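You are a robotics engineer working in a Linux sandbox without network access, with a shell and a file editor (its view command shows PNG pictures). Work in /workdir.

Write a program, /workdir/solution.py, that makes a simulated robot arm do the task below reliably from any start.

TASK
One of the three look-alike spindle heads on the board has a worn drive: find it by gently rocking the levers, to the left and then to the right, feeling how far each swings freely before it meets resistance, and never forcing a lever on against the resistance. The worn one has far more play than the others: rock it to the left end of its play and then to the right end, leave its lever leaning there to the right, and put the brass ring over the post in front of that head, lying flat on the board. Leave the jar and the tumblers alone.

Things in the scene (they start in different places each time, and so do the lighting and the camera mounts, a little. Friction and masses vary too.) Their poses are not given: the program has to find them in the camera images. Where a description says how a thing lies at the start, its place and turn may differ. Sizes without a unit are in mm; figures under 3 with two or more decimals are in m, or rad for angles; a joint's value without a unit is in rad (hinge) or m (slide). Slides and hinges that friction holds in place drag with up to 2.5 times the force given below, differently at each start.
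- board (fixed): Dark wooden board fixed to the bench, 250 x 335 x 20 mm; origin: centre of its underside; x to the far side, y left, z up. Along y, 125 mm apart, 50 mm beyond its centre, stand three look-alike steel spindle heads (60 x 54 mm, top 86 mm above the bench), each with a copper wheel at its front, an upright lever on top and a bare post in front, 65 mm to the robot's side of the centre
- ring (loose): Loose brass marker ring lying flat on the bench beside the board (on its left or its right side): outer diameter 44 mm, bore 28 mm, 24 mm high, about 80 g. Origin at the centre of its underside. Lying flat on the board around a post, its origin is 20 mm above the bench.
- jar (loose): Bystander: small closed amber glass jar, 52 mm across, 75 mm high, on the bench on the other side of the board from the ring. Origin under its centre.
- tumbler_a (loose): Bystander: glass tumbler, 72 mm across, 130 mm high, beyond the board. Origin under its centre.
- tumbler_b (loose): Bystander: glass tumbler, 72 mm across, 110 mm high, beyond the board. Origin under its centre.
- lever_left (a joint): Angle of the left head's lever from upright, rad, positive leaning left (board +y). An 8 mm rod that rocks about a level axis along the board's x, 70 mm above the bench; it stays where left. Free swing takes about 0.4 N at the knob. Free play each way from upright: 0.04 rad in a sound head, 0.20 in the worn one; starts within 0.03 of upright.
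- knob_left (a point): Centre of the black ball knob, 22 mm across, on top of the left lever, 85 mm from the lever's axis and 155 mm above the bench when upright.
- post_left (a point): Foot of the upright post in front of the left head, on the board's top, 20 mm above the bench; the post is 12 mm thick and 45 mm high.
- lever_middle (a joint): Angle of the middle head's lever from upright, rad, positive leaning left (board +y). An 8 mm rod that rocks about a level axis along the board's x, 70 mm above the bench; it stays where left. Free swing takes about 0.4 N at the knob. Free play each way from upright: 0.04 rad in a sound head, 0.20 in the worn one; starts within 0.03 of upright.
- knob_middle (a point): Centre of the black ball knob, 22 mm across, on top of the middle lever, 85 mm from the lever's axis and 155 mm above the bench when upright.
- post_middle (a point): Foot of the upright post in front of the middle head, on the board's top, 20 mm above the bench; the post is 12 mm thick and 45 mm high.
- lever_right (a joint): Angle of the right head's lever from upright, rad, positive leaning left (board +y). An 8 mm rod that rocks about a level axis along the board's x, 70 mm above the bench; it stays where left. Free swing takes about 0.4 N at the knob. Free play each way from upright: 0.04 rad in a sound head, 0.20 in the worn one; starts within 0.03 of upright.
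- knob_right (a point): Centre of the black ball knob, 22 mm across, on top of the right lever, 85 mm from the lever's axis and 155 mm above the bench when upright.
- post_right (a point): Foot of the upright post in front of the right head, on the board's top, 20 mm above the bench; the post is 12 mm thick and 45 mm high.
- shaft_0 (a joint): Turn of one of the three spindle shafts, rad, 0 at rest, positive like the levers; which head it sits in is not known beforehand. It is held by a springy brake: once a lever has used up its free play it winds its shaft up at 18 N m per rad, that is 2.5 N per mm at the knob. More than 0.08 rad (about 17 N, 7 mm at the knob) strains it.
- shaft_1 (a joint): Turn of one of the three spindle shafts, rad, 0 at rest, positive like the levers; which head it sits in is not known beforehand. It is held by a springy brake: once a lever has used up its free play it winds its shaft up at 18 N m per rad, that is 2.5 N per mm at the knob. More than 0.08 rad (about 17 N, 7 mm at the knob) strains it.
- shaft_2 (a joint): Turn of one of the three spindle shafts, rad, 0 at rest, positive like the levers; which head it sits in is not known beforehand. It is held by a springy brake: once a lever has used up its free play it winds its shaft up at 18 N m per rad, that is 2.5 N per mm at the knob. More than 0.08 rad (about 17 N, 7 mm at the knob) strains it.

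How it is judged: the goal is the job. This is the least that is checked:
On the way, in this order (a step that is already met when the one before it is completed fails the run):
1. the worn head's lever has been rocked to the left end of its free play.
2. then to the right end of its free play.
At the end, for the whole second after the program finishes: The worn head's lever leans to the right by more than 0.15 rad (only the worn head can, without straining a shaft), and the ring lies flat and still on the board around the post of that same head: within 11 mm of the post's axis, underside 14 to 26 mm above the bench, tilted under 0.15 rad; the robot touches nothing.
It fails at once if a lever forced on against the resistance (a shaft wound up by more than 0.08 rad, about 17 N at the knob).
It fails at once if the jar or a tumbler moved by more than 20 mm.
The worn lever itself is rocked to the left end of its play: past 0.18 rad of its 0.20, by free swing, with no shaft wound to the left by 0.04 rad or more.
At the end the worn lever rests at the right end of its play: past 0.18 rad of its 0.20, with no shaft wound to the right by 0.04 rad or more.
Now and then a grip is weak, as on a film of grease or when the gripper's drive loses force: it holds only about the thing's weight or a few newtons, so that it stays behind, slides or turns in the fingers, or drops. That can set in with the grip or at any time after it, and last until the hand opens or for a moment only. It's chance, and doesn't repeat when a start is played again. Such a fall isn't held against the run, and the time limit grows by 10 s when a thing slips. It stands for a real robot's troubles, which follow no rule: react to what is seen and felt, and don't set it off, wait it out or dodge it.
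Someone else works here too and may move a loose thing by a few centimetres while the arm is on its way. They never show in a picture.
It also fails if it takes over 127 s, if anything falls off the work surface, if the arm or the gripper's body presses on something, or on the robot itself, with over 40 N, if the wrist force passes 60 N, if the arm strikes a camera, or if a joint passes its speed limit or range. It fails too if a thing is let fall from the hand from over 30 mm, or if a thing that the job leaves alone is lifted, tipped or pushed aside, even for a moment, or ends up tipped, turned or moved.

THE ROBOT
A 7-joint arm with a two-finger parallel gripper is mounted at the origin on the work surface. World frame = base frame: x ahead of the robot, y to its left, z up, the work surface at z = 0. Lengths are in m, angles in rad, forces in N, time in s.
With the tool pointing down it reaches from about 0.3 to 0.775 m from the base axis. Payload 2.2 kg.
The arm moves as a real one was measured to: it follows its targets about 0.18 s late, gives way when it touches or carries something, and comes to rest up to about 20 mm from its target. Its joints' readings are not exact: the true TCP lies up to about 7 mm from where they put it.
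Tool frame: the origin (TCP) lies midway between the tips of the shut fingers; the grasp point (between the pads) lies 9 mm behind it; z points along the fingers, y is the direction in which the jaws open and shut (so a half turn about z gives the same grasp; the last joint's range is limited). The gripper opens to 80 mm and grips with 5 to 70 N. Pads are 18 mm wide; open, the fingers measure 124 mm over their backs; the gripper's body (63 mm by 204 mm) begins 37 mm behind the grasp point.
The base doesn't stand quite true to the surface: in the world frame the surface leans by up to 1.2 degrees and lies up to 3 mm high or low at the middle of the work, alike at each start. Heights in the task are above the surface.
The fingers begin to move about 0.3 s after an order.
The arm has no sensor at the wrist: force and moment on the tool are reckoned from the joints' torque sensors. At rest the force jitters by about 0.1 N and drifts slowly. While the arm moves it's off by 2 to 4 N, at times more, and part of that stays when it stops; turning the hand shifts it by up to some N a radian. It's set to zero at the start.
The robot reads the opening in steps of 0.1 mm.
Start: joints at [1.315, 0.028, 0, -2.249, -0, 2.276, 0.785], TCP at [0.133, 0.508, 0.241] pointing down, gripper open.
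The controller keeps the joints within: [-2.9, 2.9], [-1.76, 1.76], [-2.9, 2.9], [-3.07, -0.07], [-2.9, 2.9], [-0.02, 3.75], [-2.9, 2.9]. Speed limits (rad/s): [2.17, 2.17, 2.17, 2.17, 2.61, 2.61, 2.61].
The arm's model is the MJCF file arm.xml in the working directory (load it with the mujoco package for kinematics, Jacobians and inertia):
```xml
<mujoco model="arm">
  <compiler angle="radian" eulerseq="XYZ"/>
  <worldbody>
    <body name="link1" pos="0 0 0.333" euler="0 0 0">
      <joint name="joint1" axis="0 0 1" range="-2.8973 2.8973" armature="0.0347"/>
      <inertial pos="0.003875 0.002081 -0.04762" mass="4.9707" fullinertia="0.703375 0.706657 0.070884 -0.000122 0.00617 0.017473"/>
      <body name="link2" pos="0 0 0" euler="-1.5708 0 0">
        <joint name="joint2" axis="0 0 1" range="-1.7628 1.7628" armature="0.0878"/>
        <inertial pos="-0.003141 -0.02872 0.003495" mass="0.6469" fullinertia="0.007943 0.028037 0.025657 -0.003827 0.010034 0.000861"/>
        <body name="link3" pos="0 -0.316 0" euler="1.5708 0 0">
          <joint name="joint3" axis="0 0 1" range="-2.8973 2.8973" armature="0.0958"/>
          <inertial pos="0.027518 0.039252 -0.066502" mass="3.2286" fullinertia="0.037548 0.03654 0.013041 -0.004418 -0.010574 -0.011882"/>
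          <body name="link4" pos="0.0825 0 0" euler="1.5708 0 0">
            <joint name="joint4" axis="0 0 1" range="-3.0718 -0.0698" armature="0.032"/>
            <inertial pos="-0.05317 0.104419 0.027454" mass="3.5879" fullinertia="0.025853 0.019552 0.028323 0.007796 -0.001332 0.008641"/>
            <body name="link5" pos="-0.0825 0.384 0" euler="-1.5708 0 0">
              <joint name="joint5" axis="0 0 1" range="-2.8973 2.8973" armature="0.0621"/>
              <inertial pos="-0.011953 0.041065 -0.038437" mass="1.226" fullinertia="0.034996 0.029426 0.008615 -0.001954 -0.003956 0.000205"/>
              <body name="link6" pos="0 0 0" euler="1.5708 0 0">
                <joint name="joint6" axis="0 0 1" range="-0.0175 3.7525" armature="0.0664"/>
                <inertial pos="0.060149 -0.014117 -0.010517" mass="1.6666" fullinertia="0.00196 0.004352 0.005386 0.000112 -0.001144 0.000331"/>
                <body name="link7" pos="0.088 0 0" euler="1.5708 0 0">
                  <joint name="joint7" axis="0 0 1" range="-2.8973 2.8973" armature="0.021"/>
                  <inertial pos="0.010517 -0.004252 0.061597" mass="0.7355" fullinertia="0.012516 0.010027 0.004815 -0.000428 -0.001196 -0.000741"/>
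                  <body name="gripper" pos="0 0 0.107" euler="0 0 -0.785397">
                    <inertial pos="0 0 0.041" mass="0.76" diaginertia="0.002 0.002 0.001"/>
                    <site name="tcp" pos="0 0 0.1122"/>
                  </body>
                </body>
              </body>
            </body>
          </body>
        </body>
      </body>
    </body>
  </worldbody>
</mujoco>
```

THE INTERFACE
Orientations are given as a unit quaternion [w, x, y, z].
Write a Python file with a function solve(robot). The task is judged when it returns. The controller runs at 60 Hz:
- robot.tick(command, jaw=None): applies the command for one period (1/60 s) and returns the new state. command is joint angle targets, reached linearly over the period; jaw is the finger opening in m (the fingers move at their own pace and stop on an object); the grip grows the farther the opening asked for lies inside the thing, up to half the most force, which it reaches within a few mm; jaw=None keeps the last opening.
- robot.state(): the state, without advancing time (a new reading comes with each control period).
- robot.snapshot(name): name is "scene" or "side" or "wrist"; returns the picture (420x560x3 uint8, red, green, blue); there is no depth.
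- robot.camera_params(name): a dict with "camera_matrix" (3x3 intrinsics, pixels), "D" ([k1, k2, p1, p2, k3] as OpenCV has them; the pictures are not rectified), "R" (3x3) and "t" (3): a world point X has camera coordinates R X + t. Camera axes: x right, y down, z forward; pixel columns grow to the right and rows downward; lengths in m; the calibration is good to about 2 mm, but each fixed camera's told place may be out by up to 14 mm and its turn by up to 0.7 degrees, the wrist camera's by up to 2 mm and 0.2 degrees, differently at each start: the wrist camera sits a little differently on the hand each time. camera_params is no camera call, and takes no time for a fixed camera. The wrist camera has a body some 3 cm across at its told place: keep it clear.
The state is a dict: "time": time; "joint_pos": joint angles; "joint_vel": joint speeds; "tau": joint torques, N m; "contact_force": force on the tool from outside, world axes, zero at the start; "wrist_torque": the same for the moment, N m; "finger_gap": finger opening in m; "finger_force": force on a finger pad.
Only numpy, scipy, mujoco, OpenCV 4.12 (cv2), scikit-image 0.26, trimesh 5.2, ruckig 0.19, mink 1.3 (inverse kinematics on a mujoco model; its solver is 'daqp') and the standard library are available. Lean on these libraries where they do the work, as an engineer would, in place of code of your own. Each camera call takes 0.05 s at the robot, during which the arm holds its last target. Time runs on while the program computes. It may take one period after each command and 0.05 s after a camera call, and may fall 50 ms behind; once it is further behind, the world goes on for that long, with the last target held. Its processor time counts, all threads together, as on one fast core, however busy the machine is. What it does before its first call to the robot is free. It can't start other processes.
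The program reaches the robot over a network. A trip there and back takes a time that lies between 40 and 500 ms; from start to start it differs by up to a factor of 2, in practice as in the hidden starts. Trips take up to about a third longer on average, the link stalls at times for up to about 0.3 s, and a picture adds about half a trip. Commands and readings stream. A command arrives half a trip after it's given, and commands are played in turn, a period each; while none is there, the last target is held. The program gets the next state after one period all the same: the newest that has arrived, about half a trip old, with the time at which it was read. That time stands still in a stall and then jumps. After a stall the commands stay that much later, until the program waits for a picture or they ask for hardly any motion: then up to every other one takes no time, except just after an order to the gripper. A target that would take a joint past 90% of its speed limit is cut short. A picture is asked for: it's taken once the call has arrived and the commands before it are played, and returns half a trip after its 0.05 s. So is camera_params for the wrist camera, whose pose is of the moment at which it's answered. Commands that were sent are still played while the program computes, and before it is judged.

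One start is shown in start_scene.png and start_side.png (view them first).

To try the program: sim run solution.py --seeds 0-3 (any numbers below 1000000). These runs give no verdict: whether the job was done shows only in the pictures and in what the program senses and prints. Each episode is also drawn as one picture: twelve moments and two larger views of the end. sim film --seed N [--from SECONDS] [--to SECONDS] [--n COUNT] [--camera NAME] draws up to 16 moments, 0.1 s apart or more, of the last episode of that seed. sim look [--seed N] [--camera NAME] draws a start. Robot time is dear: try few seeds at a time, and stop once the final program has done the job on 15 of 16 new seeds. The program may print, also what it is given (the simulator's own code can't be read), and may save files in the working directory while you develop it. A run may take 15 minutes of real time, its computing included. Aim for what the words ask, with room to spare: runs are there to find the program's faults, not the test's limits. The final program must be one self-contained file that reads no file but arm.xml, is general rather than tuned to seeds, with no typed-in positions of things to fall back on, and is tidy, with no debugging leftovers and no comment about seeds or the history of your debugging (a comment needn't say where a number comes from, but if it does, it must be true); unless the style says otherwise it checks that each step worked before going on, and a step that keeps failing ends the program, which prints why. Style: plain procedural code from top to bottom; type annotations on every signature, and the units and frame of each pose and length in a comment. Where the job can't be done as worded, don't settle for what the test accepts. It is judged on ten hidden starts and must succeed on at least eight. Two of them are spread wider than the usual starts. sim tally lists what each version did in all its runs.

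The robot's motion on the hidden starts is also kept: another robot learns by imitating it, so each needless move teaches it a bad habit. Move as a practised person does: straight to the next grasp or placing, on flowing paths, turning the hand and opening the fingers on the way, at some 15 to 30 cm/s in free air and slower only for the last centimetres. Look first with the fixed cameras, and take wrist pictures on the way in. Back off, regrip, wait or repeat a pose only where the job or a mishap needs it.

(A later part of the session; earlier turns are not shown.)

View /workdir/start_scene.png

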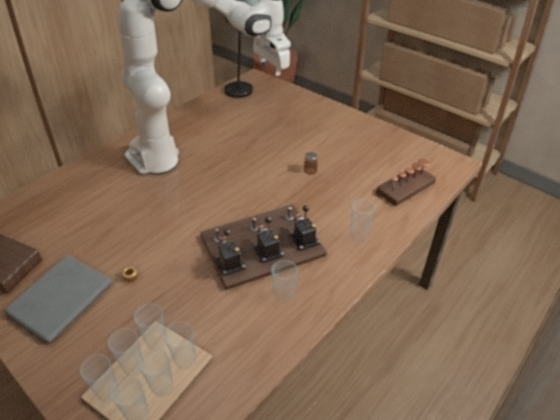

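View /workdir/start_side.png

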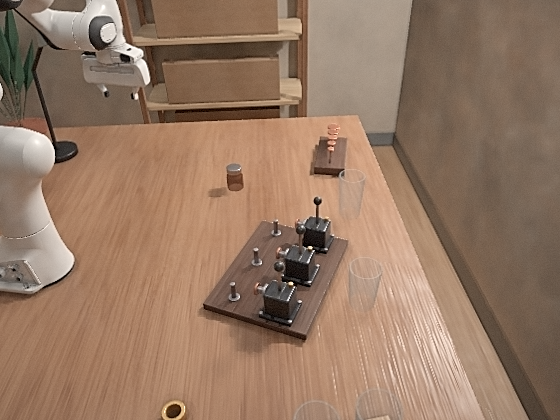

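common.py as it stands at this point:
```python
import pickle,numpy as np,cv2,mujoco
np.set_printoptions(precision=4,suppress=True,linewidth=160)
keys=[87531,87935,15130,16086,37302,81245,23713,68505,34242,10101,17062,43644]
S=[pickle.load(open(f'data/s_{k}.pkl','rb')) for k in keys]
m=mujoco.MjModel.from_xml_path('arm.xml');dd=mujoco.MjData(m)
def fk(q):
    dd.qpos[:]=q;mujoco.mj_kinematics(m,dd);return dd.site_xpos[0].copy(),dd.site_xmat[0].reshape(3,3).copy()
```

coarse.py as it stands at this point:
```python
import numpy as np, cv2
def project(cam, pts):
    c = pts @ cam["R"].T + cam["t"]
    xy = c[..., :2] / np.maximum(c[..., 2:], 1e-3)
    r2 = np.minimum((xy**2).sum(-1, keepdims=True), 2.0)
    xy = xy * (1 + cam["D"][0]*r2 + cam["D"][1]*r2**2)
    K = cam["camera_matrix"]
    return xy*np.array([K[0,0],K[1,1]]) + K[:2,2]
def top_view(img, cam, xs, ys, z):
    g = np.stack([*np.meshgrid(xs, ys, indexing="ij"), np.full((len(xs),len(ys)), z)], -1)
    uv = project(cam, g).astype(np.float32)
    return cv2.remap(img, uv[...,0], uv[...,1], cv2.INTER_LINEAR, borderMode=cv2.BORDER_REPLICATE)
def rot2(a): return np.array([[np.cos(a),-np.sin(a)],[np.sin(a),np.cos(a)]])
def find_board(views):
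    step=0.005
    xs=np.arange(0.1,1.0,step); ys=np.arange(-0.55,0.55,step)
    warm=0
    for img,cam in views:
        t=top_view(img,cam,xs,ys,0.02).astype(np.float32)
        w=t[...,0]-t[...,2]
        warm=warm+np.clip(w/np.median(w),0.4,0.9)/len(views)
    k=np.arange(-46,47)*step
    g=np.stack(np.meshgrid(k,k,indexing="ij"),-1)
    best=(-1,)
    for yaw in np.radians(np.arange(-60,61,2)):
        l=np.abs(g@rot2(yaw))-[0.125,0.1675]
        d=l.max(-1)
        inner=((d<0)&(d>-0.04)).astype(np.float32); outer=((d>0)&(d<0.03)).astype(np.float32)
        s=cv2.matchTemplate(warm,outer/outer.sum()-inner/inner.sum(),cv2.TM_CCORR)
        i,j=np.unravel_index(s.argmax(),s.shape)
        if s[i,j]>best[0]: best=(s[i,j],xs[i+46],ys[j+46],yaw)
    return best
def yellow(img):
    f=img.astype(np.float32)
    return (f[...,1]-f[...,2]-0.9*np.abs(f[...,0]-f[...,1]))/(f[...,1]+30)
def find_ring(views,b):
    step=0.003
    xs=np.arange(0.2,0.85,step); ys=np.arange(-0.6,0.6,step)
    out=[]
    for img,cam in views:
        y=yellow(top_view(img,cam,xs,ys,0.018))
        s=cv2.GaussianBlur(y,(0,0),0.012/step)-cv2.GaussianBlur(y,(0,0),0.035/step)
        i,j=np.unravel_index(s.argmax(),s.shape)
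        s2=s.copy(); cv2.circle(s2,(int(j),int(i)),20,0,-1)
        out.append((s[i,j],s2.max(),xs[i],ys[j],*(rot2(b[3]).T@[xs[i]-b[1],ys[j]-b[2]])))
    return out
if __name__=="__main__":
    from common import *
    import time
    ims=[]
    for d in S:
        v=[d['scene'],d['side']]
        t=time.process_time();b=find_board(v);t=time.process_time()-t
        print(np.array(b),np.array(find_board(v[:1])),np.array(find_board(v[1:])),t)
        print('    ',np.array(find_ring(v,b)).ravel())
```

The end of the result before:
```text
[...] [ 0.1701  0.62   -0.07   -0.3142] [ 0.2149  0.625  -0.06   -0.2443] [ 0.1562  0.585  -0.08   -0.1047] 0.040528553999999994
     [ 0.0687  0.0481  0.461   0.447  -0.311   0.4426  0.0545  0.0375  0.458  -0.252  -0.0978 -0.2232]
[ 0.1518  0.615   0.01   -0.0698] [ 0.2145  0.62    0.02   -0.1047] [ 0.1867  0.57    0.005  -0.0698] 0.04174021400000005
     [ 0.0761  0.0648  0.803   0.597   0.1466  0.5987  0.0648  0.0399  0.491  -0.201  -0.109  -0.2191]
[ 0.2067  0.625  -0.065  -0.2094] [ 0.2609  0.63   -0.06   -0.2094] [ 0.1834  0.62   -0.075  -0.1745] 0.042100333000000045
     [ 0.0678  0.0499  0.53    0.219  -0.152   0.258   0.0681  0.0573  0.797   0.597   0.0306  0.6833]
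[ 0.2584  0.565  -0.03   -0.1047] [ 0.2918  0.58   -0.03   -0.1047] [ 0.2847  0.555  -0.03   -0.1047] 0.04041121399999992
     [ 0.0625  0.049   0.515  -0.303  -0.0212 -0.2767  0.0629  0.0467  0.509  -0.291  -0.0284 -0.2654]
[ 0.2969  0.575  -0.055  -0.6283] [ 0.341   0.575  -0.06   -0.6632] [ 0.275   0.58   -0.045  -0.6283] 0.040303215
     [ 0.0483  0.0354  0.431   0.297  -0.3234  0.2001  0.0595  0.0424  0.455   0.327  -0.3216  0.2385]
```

```bash
cd /workdir; cat > t1.py <<'E'
from common import *
from coarse import *
rs=[(291,164),(310,180),(202,250),(317,166),(304,200),(167,284),(153,306),(316,155),(207,254),(291,199),(172,276),(297,172)]
rd=[(219,187),(251,189),(231,313),(252,182),(275,205),(253,383),(245,405),(241,171),(231,320),(257,210),(233,361),(240,191)]
rows=[]
for n,rr in (('scene',rs),('side',rd)):
    c=[cv2.resize(cv2.getRectSubPix(d[n][0],(35,35),r),None,fx=7,fy=7,interpolation=cv2.INTER_NEAREST) for d,r in zip(S,rr)]
    rows+= [np.hstack(c[:6]),np.hstack(c[6:])]
cv2.imwrite('pics/t.png',np.vstack(rows)[...,::-1])
for i in (1,11,6,0): print(S[i]['scene'][0][rs[i][1]-8:rs[i][1]+9,rs[i][0]].T)
E
python t1.py
```

View /workdir/pics/t.png

```text
[[146 142 148 143 110  83  83 100 126 134 116 107  97 111 128 141 149]
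 [106 103 111 108  77  51  50  66  90  95  76  66  56  71  88 100 107]
 [ 80  76  83  79  48  22  21  36  60  65  46  38  29  45  63  76  82]]
[[172 166 156 134 104  75  83 111 134 134 120 103  95 103 125 141 157]
 [133 128 120 100  73  44  52  78  99  96  80  63  56  65  88 104 119]
 [102  97  89  69  41  13  20  47  67  64  49  33  28  39  62  78  93]]
[[134 138 142 130 106  73  58  60  55  62  85 118 136 136 115  93  81]
 [103 107 113 102  80  47  33  36  31  39  62  96 115 116  97  76  65]
 [ 75  78  82  71  50  20   8  13   9  16  38  70  89  93  78  61  53]]
[[180 184 198 213 188 135  87 112 167 197 169 126 107 105 107 111 121]
 [144 149 164 180 156 103  56  80 135 163 134  90  70  70  73  79  91]
 [116 119 131 143 118  64  17  40  94 123  96  56  41  44  50  58  71]]
```

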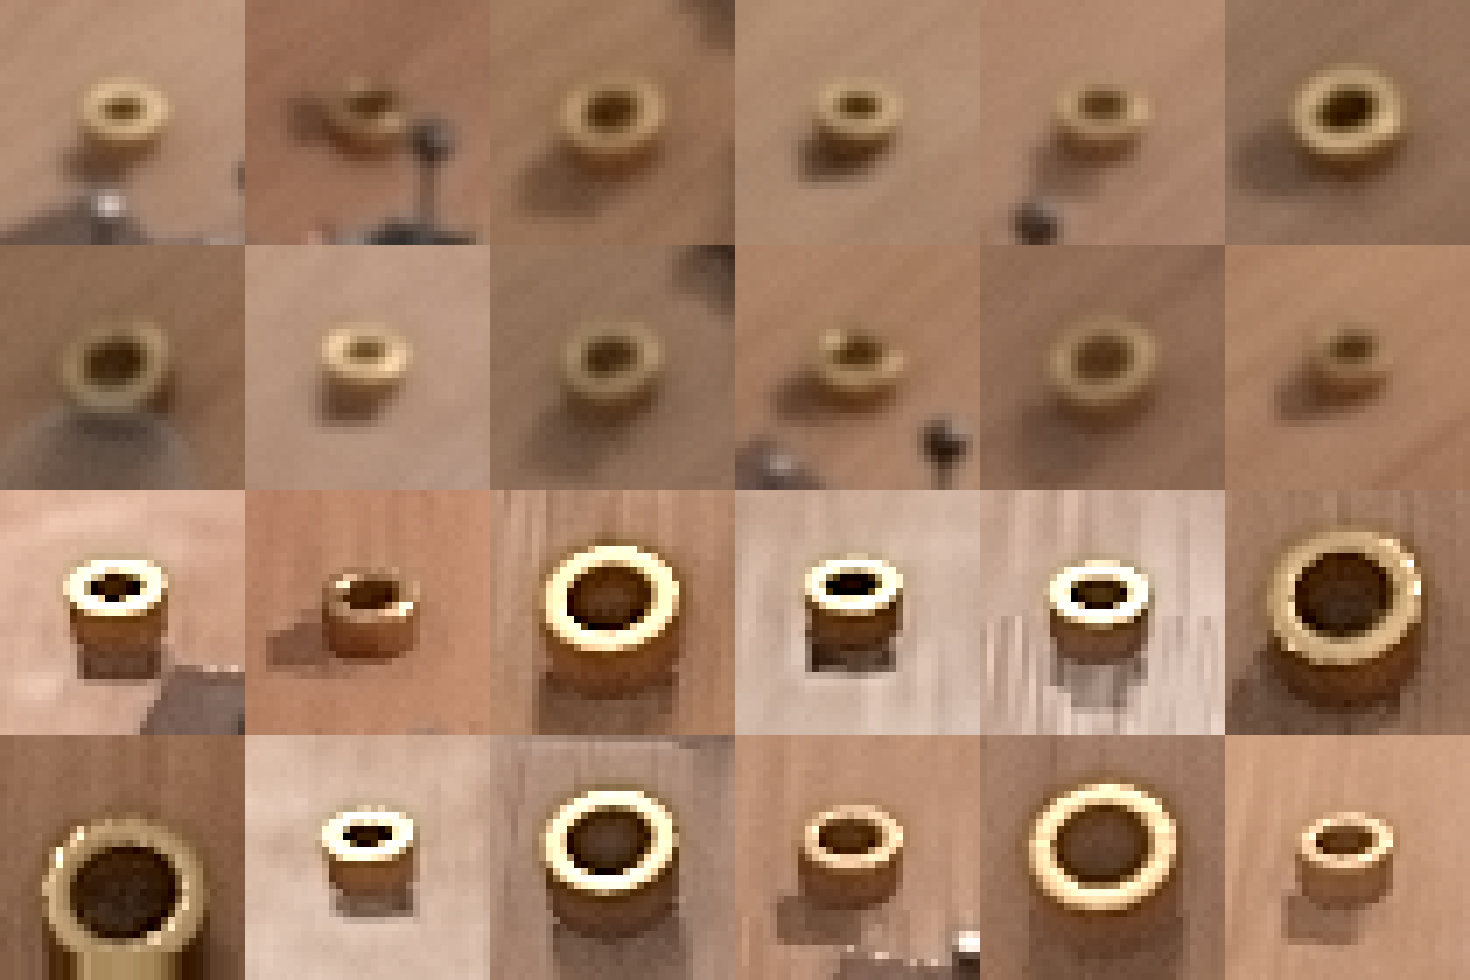

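```bash
cd /workdir; cat >> coarse.py <<'E'
E
python - <<'E'
s=open('coarse.py').read()
a=s.index('def yellow');b=s.index('if __name__')
s=s[:a]+'''def ring_score(img,cam,xs,ys,z):
    step=xs[1]-xs[0]
    t=top_view(img,cam,xs,ys,z).astype(np.float32)
    g=np.log(t[...,1]+15); sat=g-np.log(t[...,2]+15)
    sat=cv2.GaussianBlur(sat,(0,0),0.008/step)-cv2.blur(sat,(41,41))
    gs=cv2.GaussianBlur(g,(0,0),0.002/step)
    rim=np.min([np.roll(gs,(round(0.018/step*np.cos(a)),round(0.018/step*np.sin(a))),(0,1)) for a in np.arange(8)*np.pi/4],0)
    return np.maximum(sat,0)*np.clip(rim-cv2.GaussianBlur(g,(0,0),0.004/step)+0.1,0,0.7)
def find_ring(views,b):
    step=0.003
    xs=np.arange(0.2,0.85,step); ys=np.arange(-0.6,0.6,step)
    out=[]
    for img,cam in views:
        s=ring_score(img,cam,xs,ys,0.024)
        i,j=np.unravel_index(s.argmax(),s.shape)
        s2=s.copy(); cv2.circle(s2,(int(j),int(i)),20,0,-1)
        out.append((s[i,j],s2.max(),xs[i],ys[j],*(rot2(b[3]).T@[xs[i]-b[1],ys[j]-b[2]])))
    return out
'''+s[b:]
s=s.replace("w=t[...,0]-t[...,2]\n        warm=warm+np.clip(w/np.median(w),0.4,0.9)","w=t[...,0]-0.6*t[...,2]\n        warm=warm+np.clip(w/np.median(w),0.5,0.95)")
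open('coarse.py','w').write(s)
E
python coarse.py
cat > exp1.py <<'E'
import sys; sys.path.insert(0,'/workdir')
import numpy as np, mujoco, pickle
from scipy.spatial.transform import Rotation as Ro
exec(open('coarse.py').read().split('if __name__')[0])
m=mujoco.MjModel.from_xml_path('arm.xml');dd=mujoco.MjData(m)
def fk(q):
    dd.qpos[:]=q;mujoco.mj_kinematics(m,dd);mujoco.mj_comPos(m,dd);return dd.site_xpos[0].copy(),dd.site_xmat[0].reshape(3,3).copy()
def RR(yaw,tilt): return Ro.from_euler('ZYX',[yaw,-tilt,np.pi]).as_matrix()
def ik(q,P):
    q=q.copy();Rt=RR(P[3],P[4]);J=np.zeros((6,7))
    for _ in range(3):
        p,R=fk(q);mujoco.mj_jacSite(m,dd,J[:3],J[3:],0)
        e=np.r_[P[:3]-p,Ro.from_matrix(Rt@R.T).as_rotvec()]
        i=[0,1,3,4,5,6];q[i]+=np.linalg.solve(J[:,i],e)
    return q
def solve(robot):
    v=[(robot.snapshot(n),robot.camera_params(n)) for n in('scene','side')]
    b=find_board(v); r=find_ring(v,b)[0][2:4]
    q=np.array(robot.state()['joint_pos']);p,R=fk(q);P=np.r_[p,np.arctan2(R[1,0],R[0,0]),0]
    log=[];pics=[]
    def mv(G,T):
        nonlocal q,P
        n=int(T*60);A=P.copy()
        for k in range(1,n+1):
            s=k/n;s=s**3*(10-15*s+6*s*s) if np.linalg.norm(G[:3]-A[:3])>0.045 else s
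            P=A+(G-A)*s;q=ik(q,P);st=robot.tick(q);log.append((P.copy(),q.copy(),st))
    def pic():
        im=robot.snapshot('wrist');s=robot.state();pics.append((im,robot.camera_params('wrist'),s,robot.state()))
    def B(x,y,z,t=0): return np.r_[np.array(b[1:3])+rot2(b[3])@[x,y],z,b[3],t]
    mv(B(.03,.07,.27),2.5);mv(P,.3);pic()
    mv(B(.05,.125,.2),1);mv(P,1);pic()
    mv(B(.05,.145,.2),2);mv(B(.05,.105,.2),3);mv(B(.05,.125,.2),1);mv(P,1)
    mv(np.r_[r,.22,b[3],.25],2);mv(np.r_[r,.1,b[3],.25],1);mv(P,.5);pic()
    mv(P+[0,0,.1,0,0],.8);mv(B(-.065,0,.2,.25),2);mv(B(-.065,0,.11,.25),1);mv(P,1);pic()
    k=int(abs(v[0][1]["t"][0])*1e7)%100000
    pickle.dump((b,log,pics),open(f'data/e1_{k}.pkl','wb'))
E
sim run exp1.py --seeds 0-1; sim run exp1.py --seeds 6
```

```text
[ 0.2108  0.525   0.06   -0.2443] [ 0.2256  0.525   0.08   -0.2443] [ 0.2316  0.525   0.05   -0.2443] 0.05184131999999997
     [ 0.1178  0.0216  0.398   0.357  -0.1951  0.2575  0.1745  0.0364  0.416   0.327  -0.1704  0.2327]
[0.2718 0.63   0.015  0.1745] [0.2933 0.64   0.025  0.1745] [0.2996 0.63   0.005  0.1745] 0.040721064000000085
     [ 0.0805  0.0172  0.53    0.321  -0.0453  0.3187  0.2588  0.0518  0.527   0.3    -0.0519  0.2986]
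[ 0.2165  0.565   0.035  -0.1047] [ 0.2447  0.565   0.045  -0.1047] [ 0.207   0.57    0.025  -0.1047] 0.04023040499999997
     [ 0.1846  0.0214  0.482  -0.195  -0.0585 -0.2374  0.2355  0.0587  0.5    -0.198  -0.0403 -0.2385]
[ 0.1805  0.6    -0.045   0.384 ] [ 0.1897  0.605  -0.035   0.384 ] [ 0.1943  0.595  -0.045   0.384 ] 0.03956910400000002
     [0.1518 0.0394 0.515  0.351  0.0695 0.399  0.0566 0.0515 0.512  0.291  0.0443 0.3445]
[ 0.2024  0.62   -0.14    0.    ] [ 0.2204  0.62   -0.12    0.    ] [ 0.1989  0.62   -0.15    0.    ] 0.03985553500000005
     [ 0.1189  0.0148  0.539   0.231  -0.081   0.371   0.2362  0.0324  0.551   0.216  -0.069   0.356 ]
[ 0.2255  0.63    0.     -0.0698] [ 0.2484  0.64    0.     -0.0698] [ 0.2311  0.625   0.     -0.0698] 0.04098014399999994
     [ 0.2688  0.0228  0.506  -0.363  -0.0984 -0.3708  0.2057  0.0302  0.509  -0.348  -0.0964 -0.3556]
[0.2221 0.595  0.01   0.1047] [0.1957 0.6    0.01   0.1047] [0.2496 0.595  0.01   0.1047] 0.04149109399999995
     [ 0.1705  0.0165  0.524  -0.432  -0.1168 -0.4322  0.1328  0.0369  0.53   -0.417  -0.1093 -0.4179]
[ 0.1833  0.615  -0.08   -0.2094] [ 0.221   0.625  -0.07   -0.2443] [ 0.1843  0.605  -0.09   -0.2094] 0.04030308399999982
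     [ 0.0962  0.0188  0.464   0.444  -0.2566  0.4812  0.1321  0.0526  0.461   0.429  -0.2565  0.4659]
[ 0.1602  0.58    0.01   -0.1047] [ 0.2341  0.62    0.01   -0.1047] [ 0.2006  0.58    0.     -0.1047] 0.039528145000000015
     [ 0.1506  0.0196  0.512  -0.216  -0.044  -0.2319  0.1817  0.0258  0.485  -0.213  -0.0712 -0.2317]
[ 0.2043  0.625  -0.07   -0.2094] [ 0.2423  0.63   -0.06   -0.2094] [ 0.2054  0.615  -0.08   -0.1745] 0.041152974000000064
     [ 0.1567  0.0277  0.533   0.216  -0.1495  0.2606  0.2599  0.0525  0.533   0.204  -0.147   0.2489]
[ 0.1928  0.565  -0.035  -0.1047] [ 0.2481  0.58   -0.035  -0.1047] [ 0.2001  0.555  -0.05   -0.1047] 0.041211943999999834
     [ 0.1236  0.0102  0.518  -0.306  -0.0184 -0.2744  0.1313  0.0281  0.506  -0.3    -0.031  -0.2697]
[ 0.2312  0.58   -0.065  -0.6283] [ 0.2824  0.58   -0.065  -0.6632] [ 0.1856  0.58   -0.055  -0.6283] 0.04006308500000011
     [ 0.1062  0.019   0.437   0.294  -0.3267  0.2064  0.2133  0.0283  0.446   0.321  -0.3353  0.2335]
seed 0: ran (25.27 s, 0.07 s of it while the program computed)
  peaks (forces smoothed over 0.04 s; joint_speed as a share of its limit): {'wrist_N': 1.47, 'joint_speed': 0.43}
seed 1: ran (25.92 s, 0.06 s of it while the program computed)
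  peaks (forces smoothed over 0.04 s; joint_speed as a share of its limit): {'wrist_N': 1.38, 'joint_speed': 0.47}
seed 0 drawn, picture: /workdir/pics/film_14_0.png
seed 1 drawn, picture: /workdir/pics/film_14_1.png
2 run
seed 6: ran (25.57 s, 0.07 s of it while the program computed)
  peaks (forces smoothed over 0.04 s; joint_speed as a share of its limit): {'wrist_N': 1.95, 'joint_speed': 0.47}
seed 6 drawn, picture: /workdir/pics/film_15_6.png
1 run
```

```bash
cd /workdir; python -c "import matplotlib; print(matplotlib.__version__)"; cat > t2.py <<'E'
from common import *
rows=[]
for i in (0,1,6):
    b,log,pics=pickle.load(open(f'data/e1_{keys[i]}.pkl','rb'))
    rows.append(np.vstack([p[0] for p in pics]))
    for im,c,s,s2 in pics:
        p,R=fk(s2['joint_pos']);print(R.T@(-c['R'].T@c['t']-p)*1000,(fk(s['joint_pos'])[0]-p)*1000,(R.T@c['R'].T)[0])
cv2.imwrite('pics/t.png',np.hstack(rows)[...,::-1])
E
python t2.py
```

View /workdir/pics/t.png

```text
[ 82.1432  -0.9261 -92.416 ] [0.0179 0.0135 0.0545] [ 0.0001 -0.9272 -0.3745]
[ 82.1299  -0.8983 -92.3455] [-0.0218 -0.0107 -0.024 ] [ 0.     -0.9272 -0.3746]
[ 82.1328  -0.9136 -92.379 ] [-0.0293 -0.0032 -0.0236] [ 0.     -0.9272 -0.3745]
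[ 82.1242  -0.9107 -92.3606] [-0.0024 -0.039  -0.0047] [ 0.     -0.9272 -0.3745]
[ 82.1337  -0.9042 -92.3794] [-0.0059 -0.0108 -0.0023] [ 0.     -0.9272 -0.3745]
[ 82.1431  -0.9515 -92.4014] [0.014  0.0742 0.0387] [ 0.0001 -0.9272 -0.3745]
[ 82.152   -0.899  -92.3868] [ 0.0208 -0.0187  0.0018] [-0.     -0.9272 -0.3745]
[ 82.1711  -0.9334 -92.4134] [0.0444 0.0614 0.0646] [ 0.0001 -0.9273 -0.3744]
[ 82.148   -0.9297 -92.4097] [0.023  0.0252 0.0137] [ 0.0001 -0.9272 -0.3744]
[ 82.1382  -0.9322 -92.3765] [ 0.0035 -0.005   0.0009] [ 0.0001 -0.9272 -0.3745]
[ 82.1394  -0.8857 -92.4066] [-0.0068 -0.0606  0.061 ] [-0.     -0.9272 -0.3745]
[ 82.1212  -0.91   -92.3793] [-0.0227  0.0067 -0.006 ] [ 0.0001 -0.9272 -0.3745]
Traceback (most recent call last):
  File "<string>", line 1, in <module>
    import matplotlib; print(matplotlib.__version__)
    ^^^^^^^^^^^^^^^^^
ModuleNotFoundError: No module named 'matplotlib'
```

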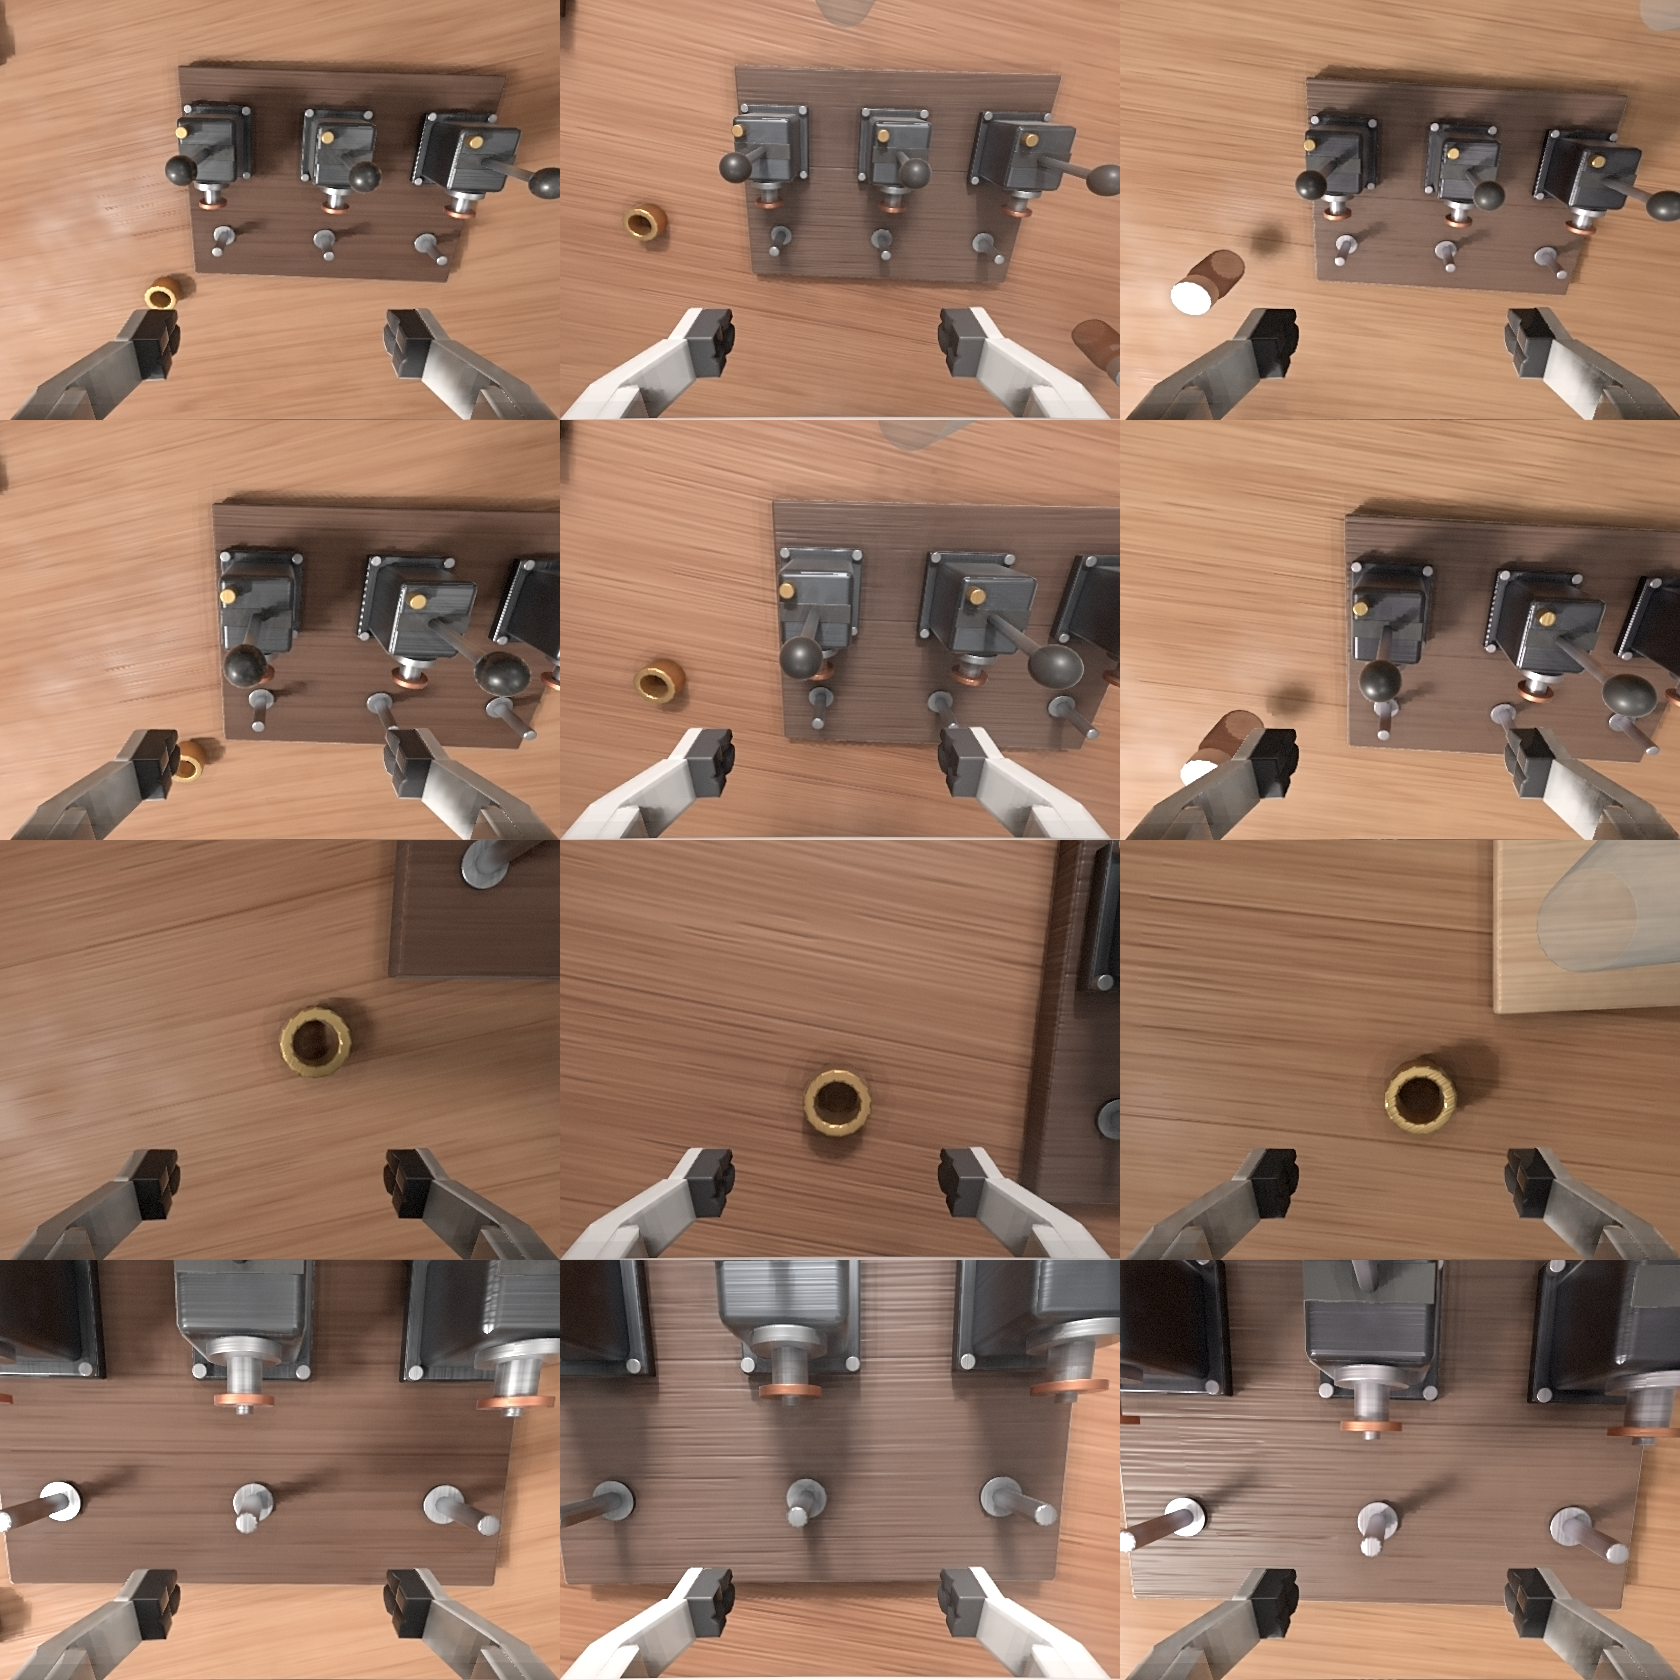

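```bash
cd /workdir; cat >> common.py <<'E'
def plot(panels,fn='pics/t.png',W=1500,H=220):
    out=[];cols=[(0,0,220),(0,150,0),(220,0,0),(0,0,0),(200,0,200),(0,160,220),(160,160,0)]
    for title,t,Y in panels:
        Y=np.asarray(Y,float).reshape(len(t),-1);t=np.asarray(t);im=np.full((H,W,3),255,np.uint8);lo,hi=np.nanmin(Y),np.nanmax(Y)+1e-9
        X=lambda t_:(60+(t_-t[0])/(t[-1]-t[0])*(W-70));YY=lambda y:H-15-(y-lo)/(hi-lo)*(H-30)
        for s in np.arange(np.ceil(t[0]),t[-1]):
            cv2.line(im,(int(X(s)),0),(int(X(s)),H),(225,)*3);cv2.putText(im,'%d'%s,(int(X(s)),H-2),0,.35,(0,0,0))
        st=10**np.floor(np.log10((hi-lo)/2));st*=5 if (hi-lo)/st>15 else 2 if (hi-lo)/st>8 else 1
        for y in np.arange(np.ceil(lo/st)*st,hi,st):
            cv2.line(im,(60,int(YY(y))),(W,int(YY(y))),(215,)*3);cv2.putText(im,'%.4g'%round(y,6),(2,int(YY(y))+4),0,.4,(0,0,0))
        for k in range(Y.shape[1]): cv2.polylines(im,[np.c_[X(t),YY(Y[:,k])].astype(np.int32)],False,cols[k%7],1,cv2.LINE_AA)
        cv2.putText(im,title,(70,14),0,.5,(0,0,0));out.append(im)
    cv2.imwrite(fn,np.vstack(out))
E
cat > t3.py <<'E'
from common import *
from coarse import rot2
P=[]
for i in (0,1):
    b,log,pics=pickle.load(open(f'data/e1_{keys[i]}.pkl','rb'))
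    t=np.arange(len(log))/60;Rb=np.eye(3);Rb[:2,:2]=rot2(b[3])
    pc=np.array([l[0][:3] for l in log])@Rb;pm=np.array([fk(l[2]['joint_pos'])[0] for l in log])@Rb
    qe=np.array([l[2]['joint_pos']-l[1] for l in log]);F=np.array([l[2]['contact_force'] for l in log])@Rb
    s=slice(240,720)
    P+=[('pos err',t,np.clip((pm-pc)*1000,-25,25)),('q err mrad',t,np.clip(qe*1000,-40,40)),('F',t,F),('slow',t[s],np.c_[pm[s]-pc[240],pc[s,1]-pc[240,1]]*1000)]
plot(P)
E
python t3.py
```

View /workdir/pics/t.png

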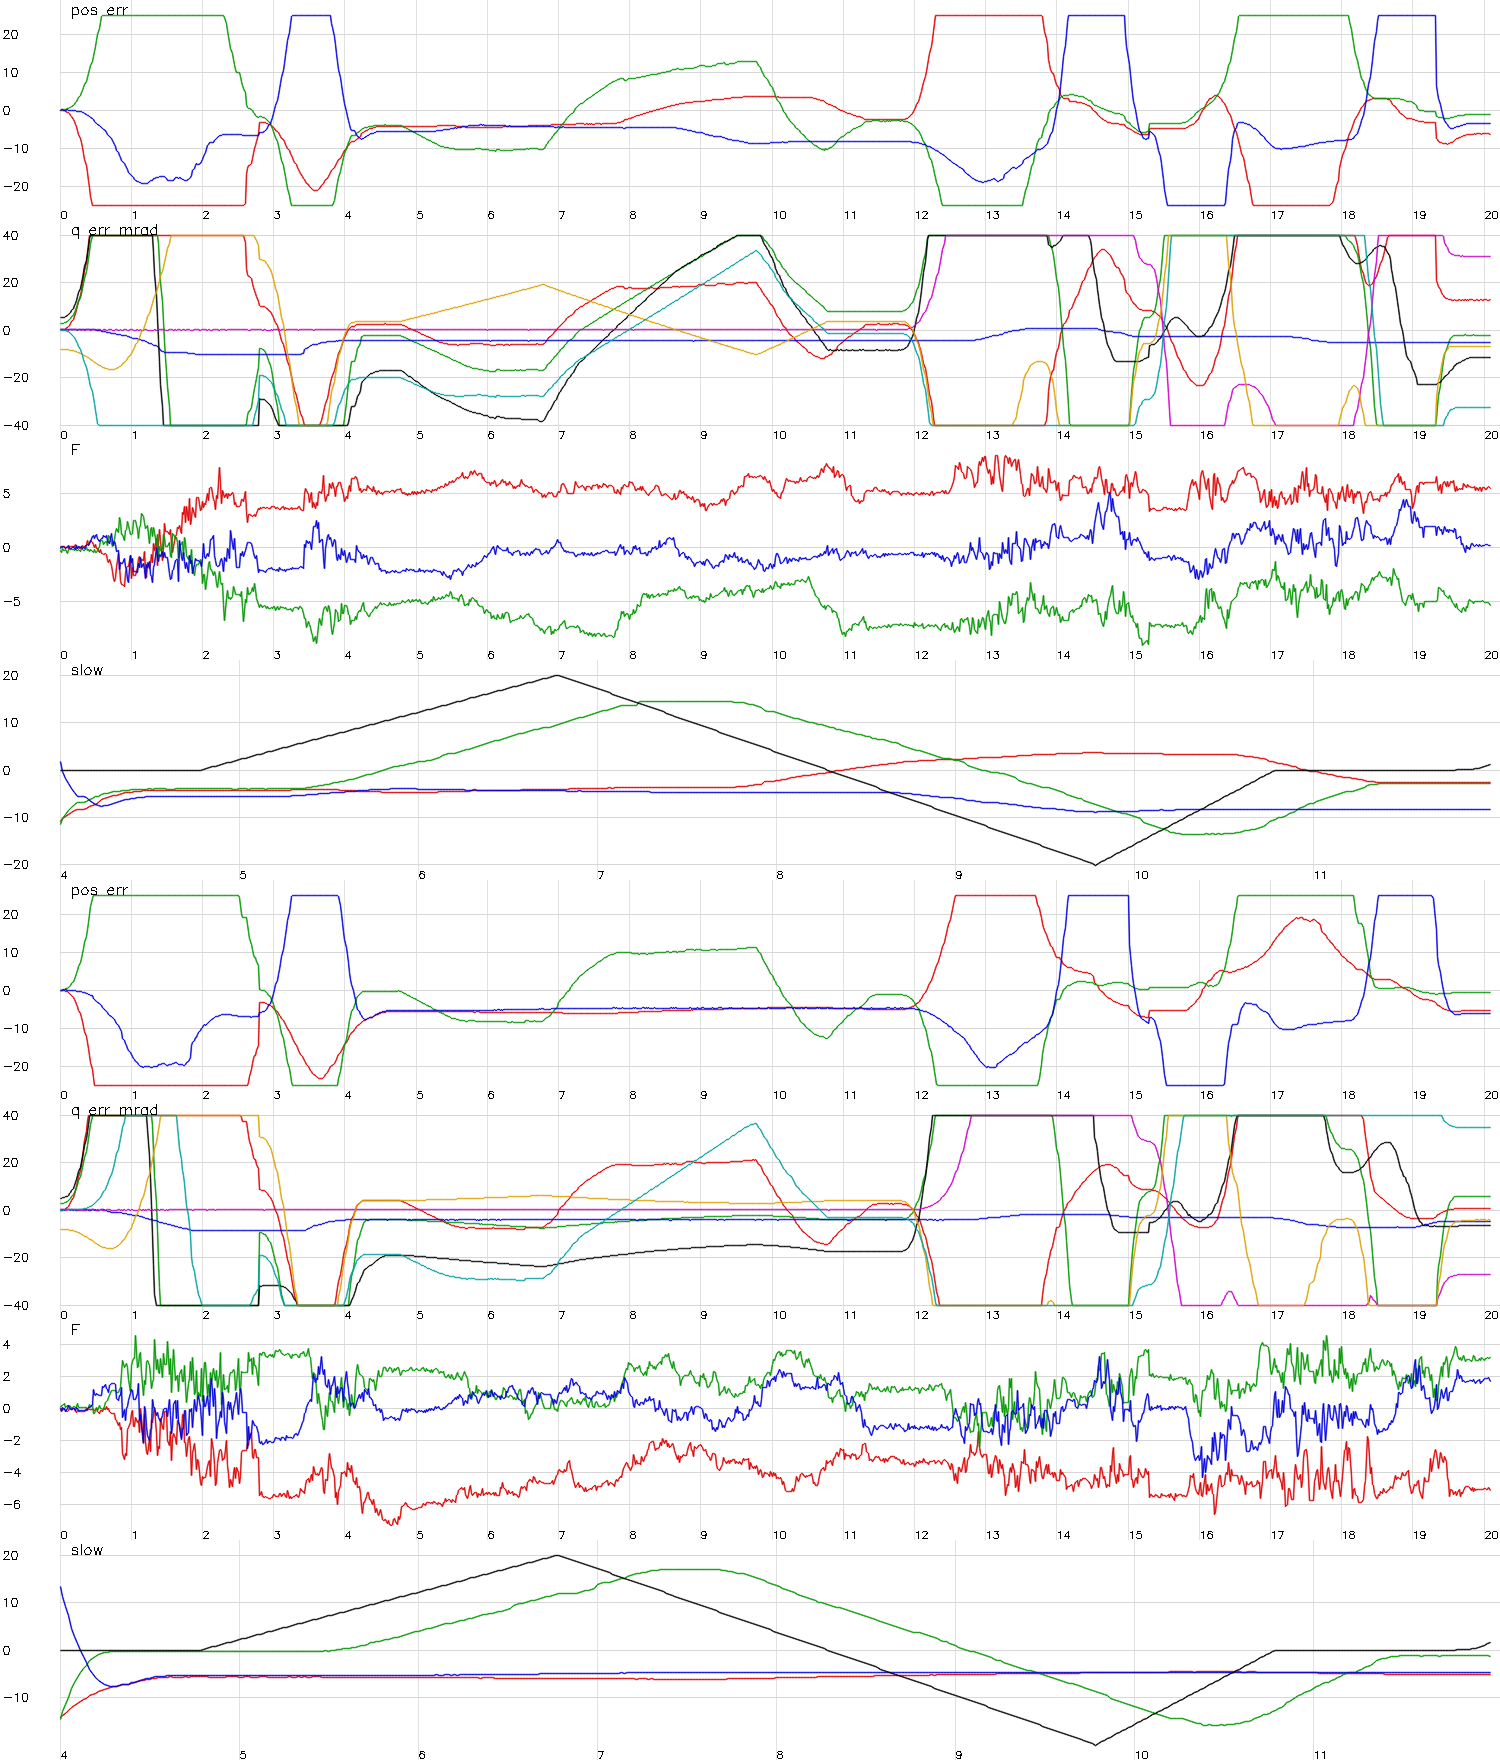

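```bash
cd /workdir; cat > ident.py <<'E'
from common import *
from scipy.optimize import least_squares
from scipy.ndimage import gaussian_filter1d as gf
segs=[]
for i in (0,1,6):
    b,log,pics=pickle.load(open(f'data/e1_{keys[i]}.pkl','rb'))
    cuts=[0,168,168+540+210,len(log)]
    for a,c in zip(cuts,cuts[1:]):
        L=log[a:c];ts=np.array([l[2]['time'] for l in L]);k=np.arange(len(L))/60
        tc=k+np.percentile(ts-k,80);qd=np.array([l[1] for l in L])
        t,u=np.unique(ts,return_index=True)
        q=np.array([L[j][2]['joint_pos'] for j in u]);v=np.array([L[j][2]['joint_vel'] for j in u]);acc=np.gradient(gf(v,2,axis=0),axis=0)/np.gradient(gf(t,2))[:,None]
        Js=[];Ma=[]
        for qq,aa in zip(q,acc):
            dd.qpos[:]=qq;mujoco.mj_forward(m,dd);J=np.zeros((6,7));mujoco.mj_jacSite(m,dd,J[:3],J[3:],0);Js.append(J);r=np.zeros(7);mujoco.mj_mulM(m,dd,r,aa);Ma.append(r)
        segs.append((tc,qd,t,q,gf(v,1,axis=0),np.array(Js),np.array(Ma)))
    print('rtt',[p[3]['time']-p[2]['time'] for p in pics])
Kq0=np.array([40,30,50,25,35,25,10.]);Dq=np.array([4,6,5,5,3,2,1.])
def res(x,raw=False):
    kx,kr,dx,dr,ds=x[:5];f=x[5:12];b=x[12:19];out=[]
    for (tc,qd,t,q,v,J,Ma),dl in zip(segs,x[19:]):
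        e=np.stack([np.interp(t-dl,tc,qd[:,j]) for j in range(7)],1)-q
        w=np.einsum('nij,nj->ni',J,e)*np.repeat([kx,kr],3)-np.einsum('nij,nj->ni',J,v)*np.repeat([dx,dr],3)
        tau=Kq0*e-ds*Dq*v+np.einsum('nij,ni->nj',J,w)-Ma
        if raw: out.append((t,tau,v));continue
        tau=tau-b
        r=np.where(abs(v)>0.006,tau-f*np.sign(v),np.sign(tau)*np.maximum(abs(tau)-f,0))
        out.append((r/(1+np.linalg.norm(v,axis=1,keepdims=True)*5)).ravel())
    return out if raw else np.concatenate(out)
x0=np.r_[750,15,37,2,1,np.ones(7)*.5,np.zeros(7),np.ones(9)*.25]
r=least_squares(res,x0,loss='soft_l1',f_scale=.05,x_scale=np.abs(x0)+.2)
x=r.x;print(x[:5],x[5:12],x[12:19],x[19:],np.std(r.fun),sep='\n')
o=res(x,True)
for s in (1,4,7):
    t,tau,v=o[s];print(np.array([[np.median(tau[sg*v[:,j]>.006,j]) for j in range(7)] for sg in (1,-1)]))
t,tau,v=o[1]
plot([(f'j{j+1}',t,np.c_[np.clip(tau[:,j],-4,4),np.clip(v[:,j]*50,-1,1)]) for j in range(7)],H=180)
E
python ident.py 2>&1 | grep -v -i warn
```

View /workdir/pics/t.png

```text
  return _methods._mean(a, axis=axis, dtype=dtype,
  ret = ret.dtype.type(ret / rcount)
rtt [0.29159999999999986, 0.2582999999999993, 0.24170000000000158, 0.32500000000000284]
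rtt [0.3083, 0.3166000000000002, 0.4250000000000007, 0.3249999999999993]
rtt [0.2916999999999996, 0.28329999999999966, 0.29159999999999897, 0.32500000000000284]
[-7.0539  4.6258 -6.1739  1.1911  1.1458]
[0.2036 0.6824 1.1763 0.5903 0.949  0.7972 0.3545]
[-0.2295 -0.4308 -0.0269  0.0224 -0.0762 -0.2464 -0.0469]
[0.3031 0.304  0.3404 0.369  0.3533 0.3732 0.4123 0.4795 0.4273]
0.26515325308962273
[[-0.0559  0.2532 -0.1279  0.6183     nan  0.7149  0.3036]
 [-0.4098 -0.9984  0.1415 -0.6234 -1.2201     nan -0.3604]]
[[-0.0296 -1.8262 -0.3316 -0.2247     nan  0.7026  0.3064]
 [-0.4007 -1.0852     nan -0.6396 -1.107      nan -0.3627]]
[[-0.1307 -0.7132  0.1644  0.5469  0.9585  0.4671  0.2767]
 [-0.3345 -0.9879  1.5731 -1.2583     nan -0.7943 -0.4591]]
```

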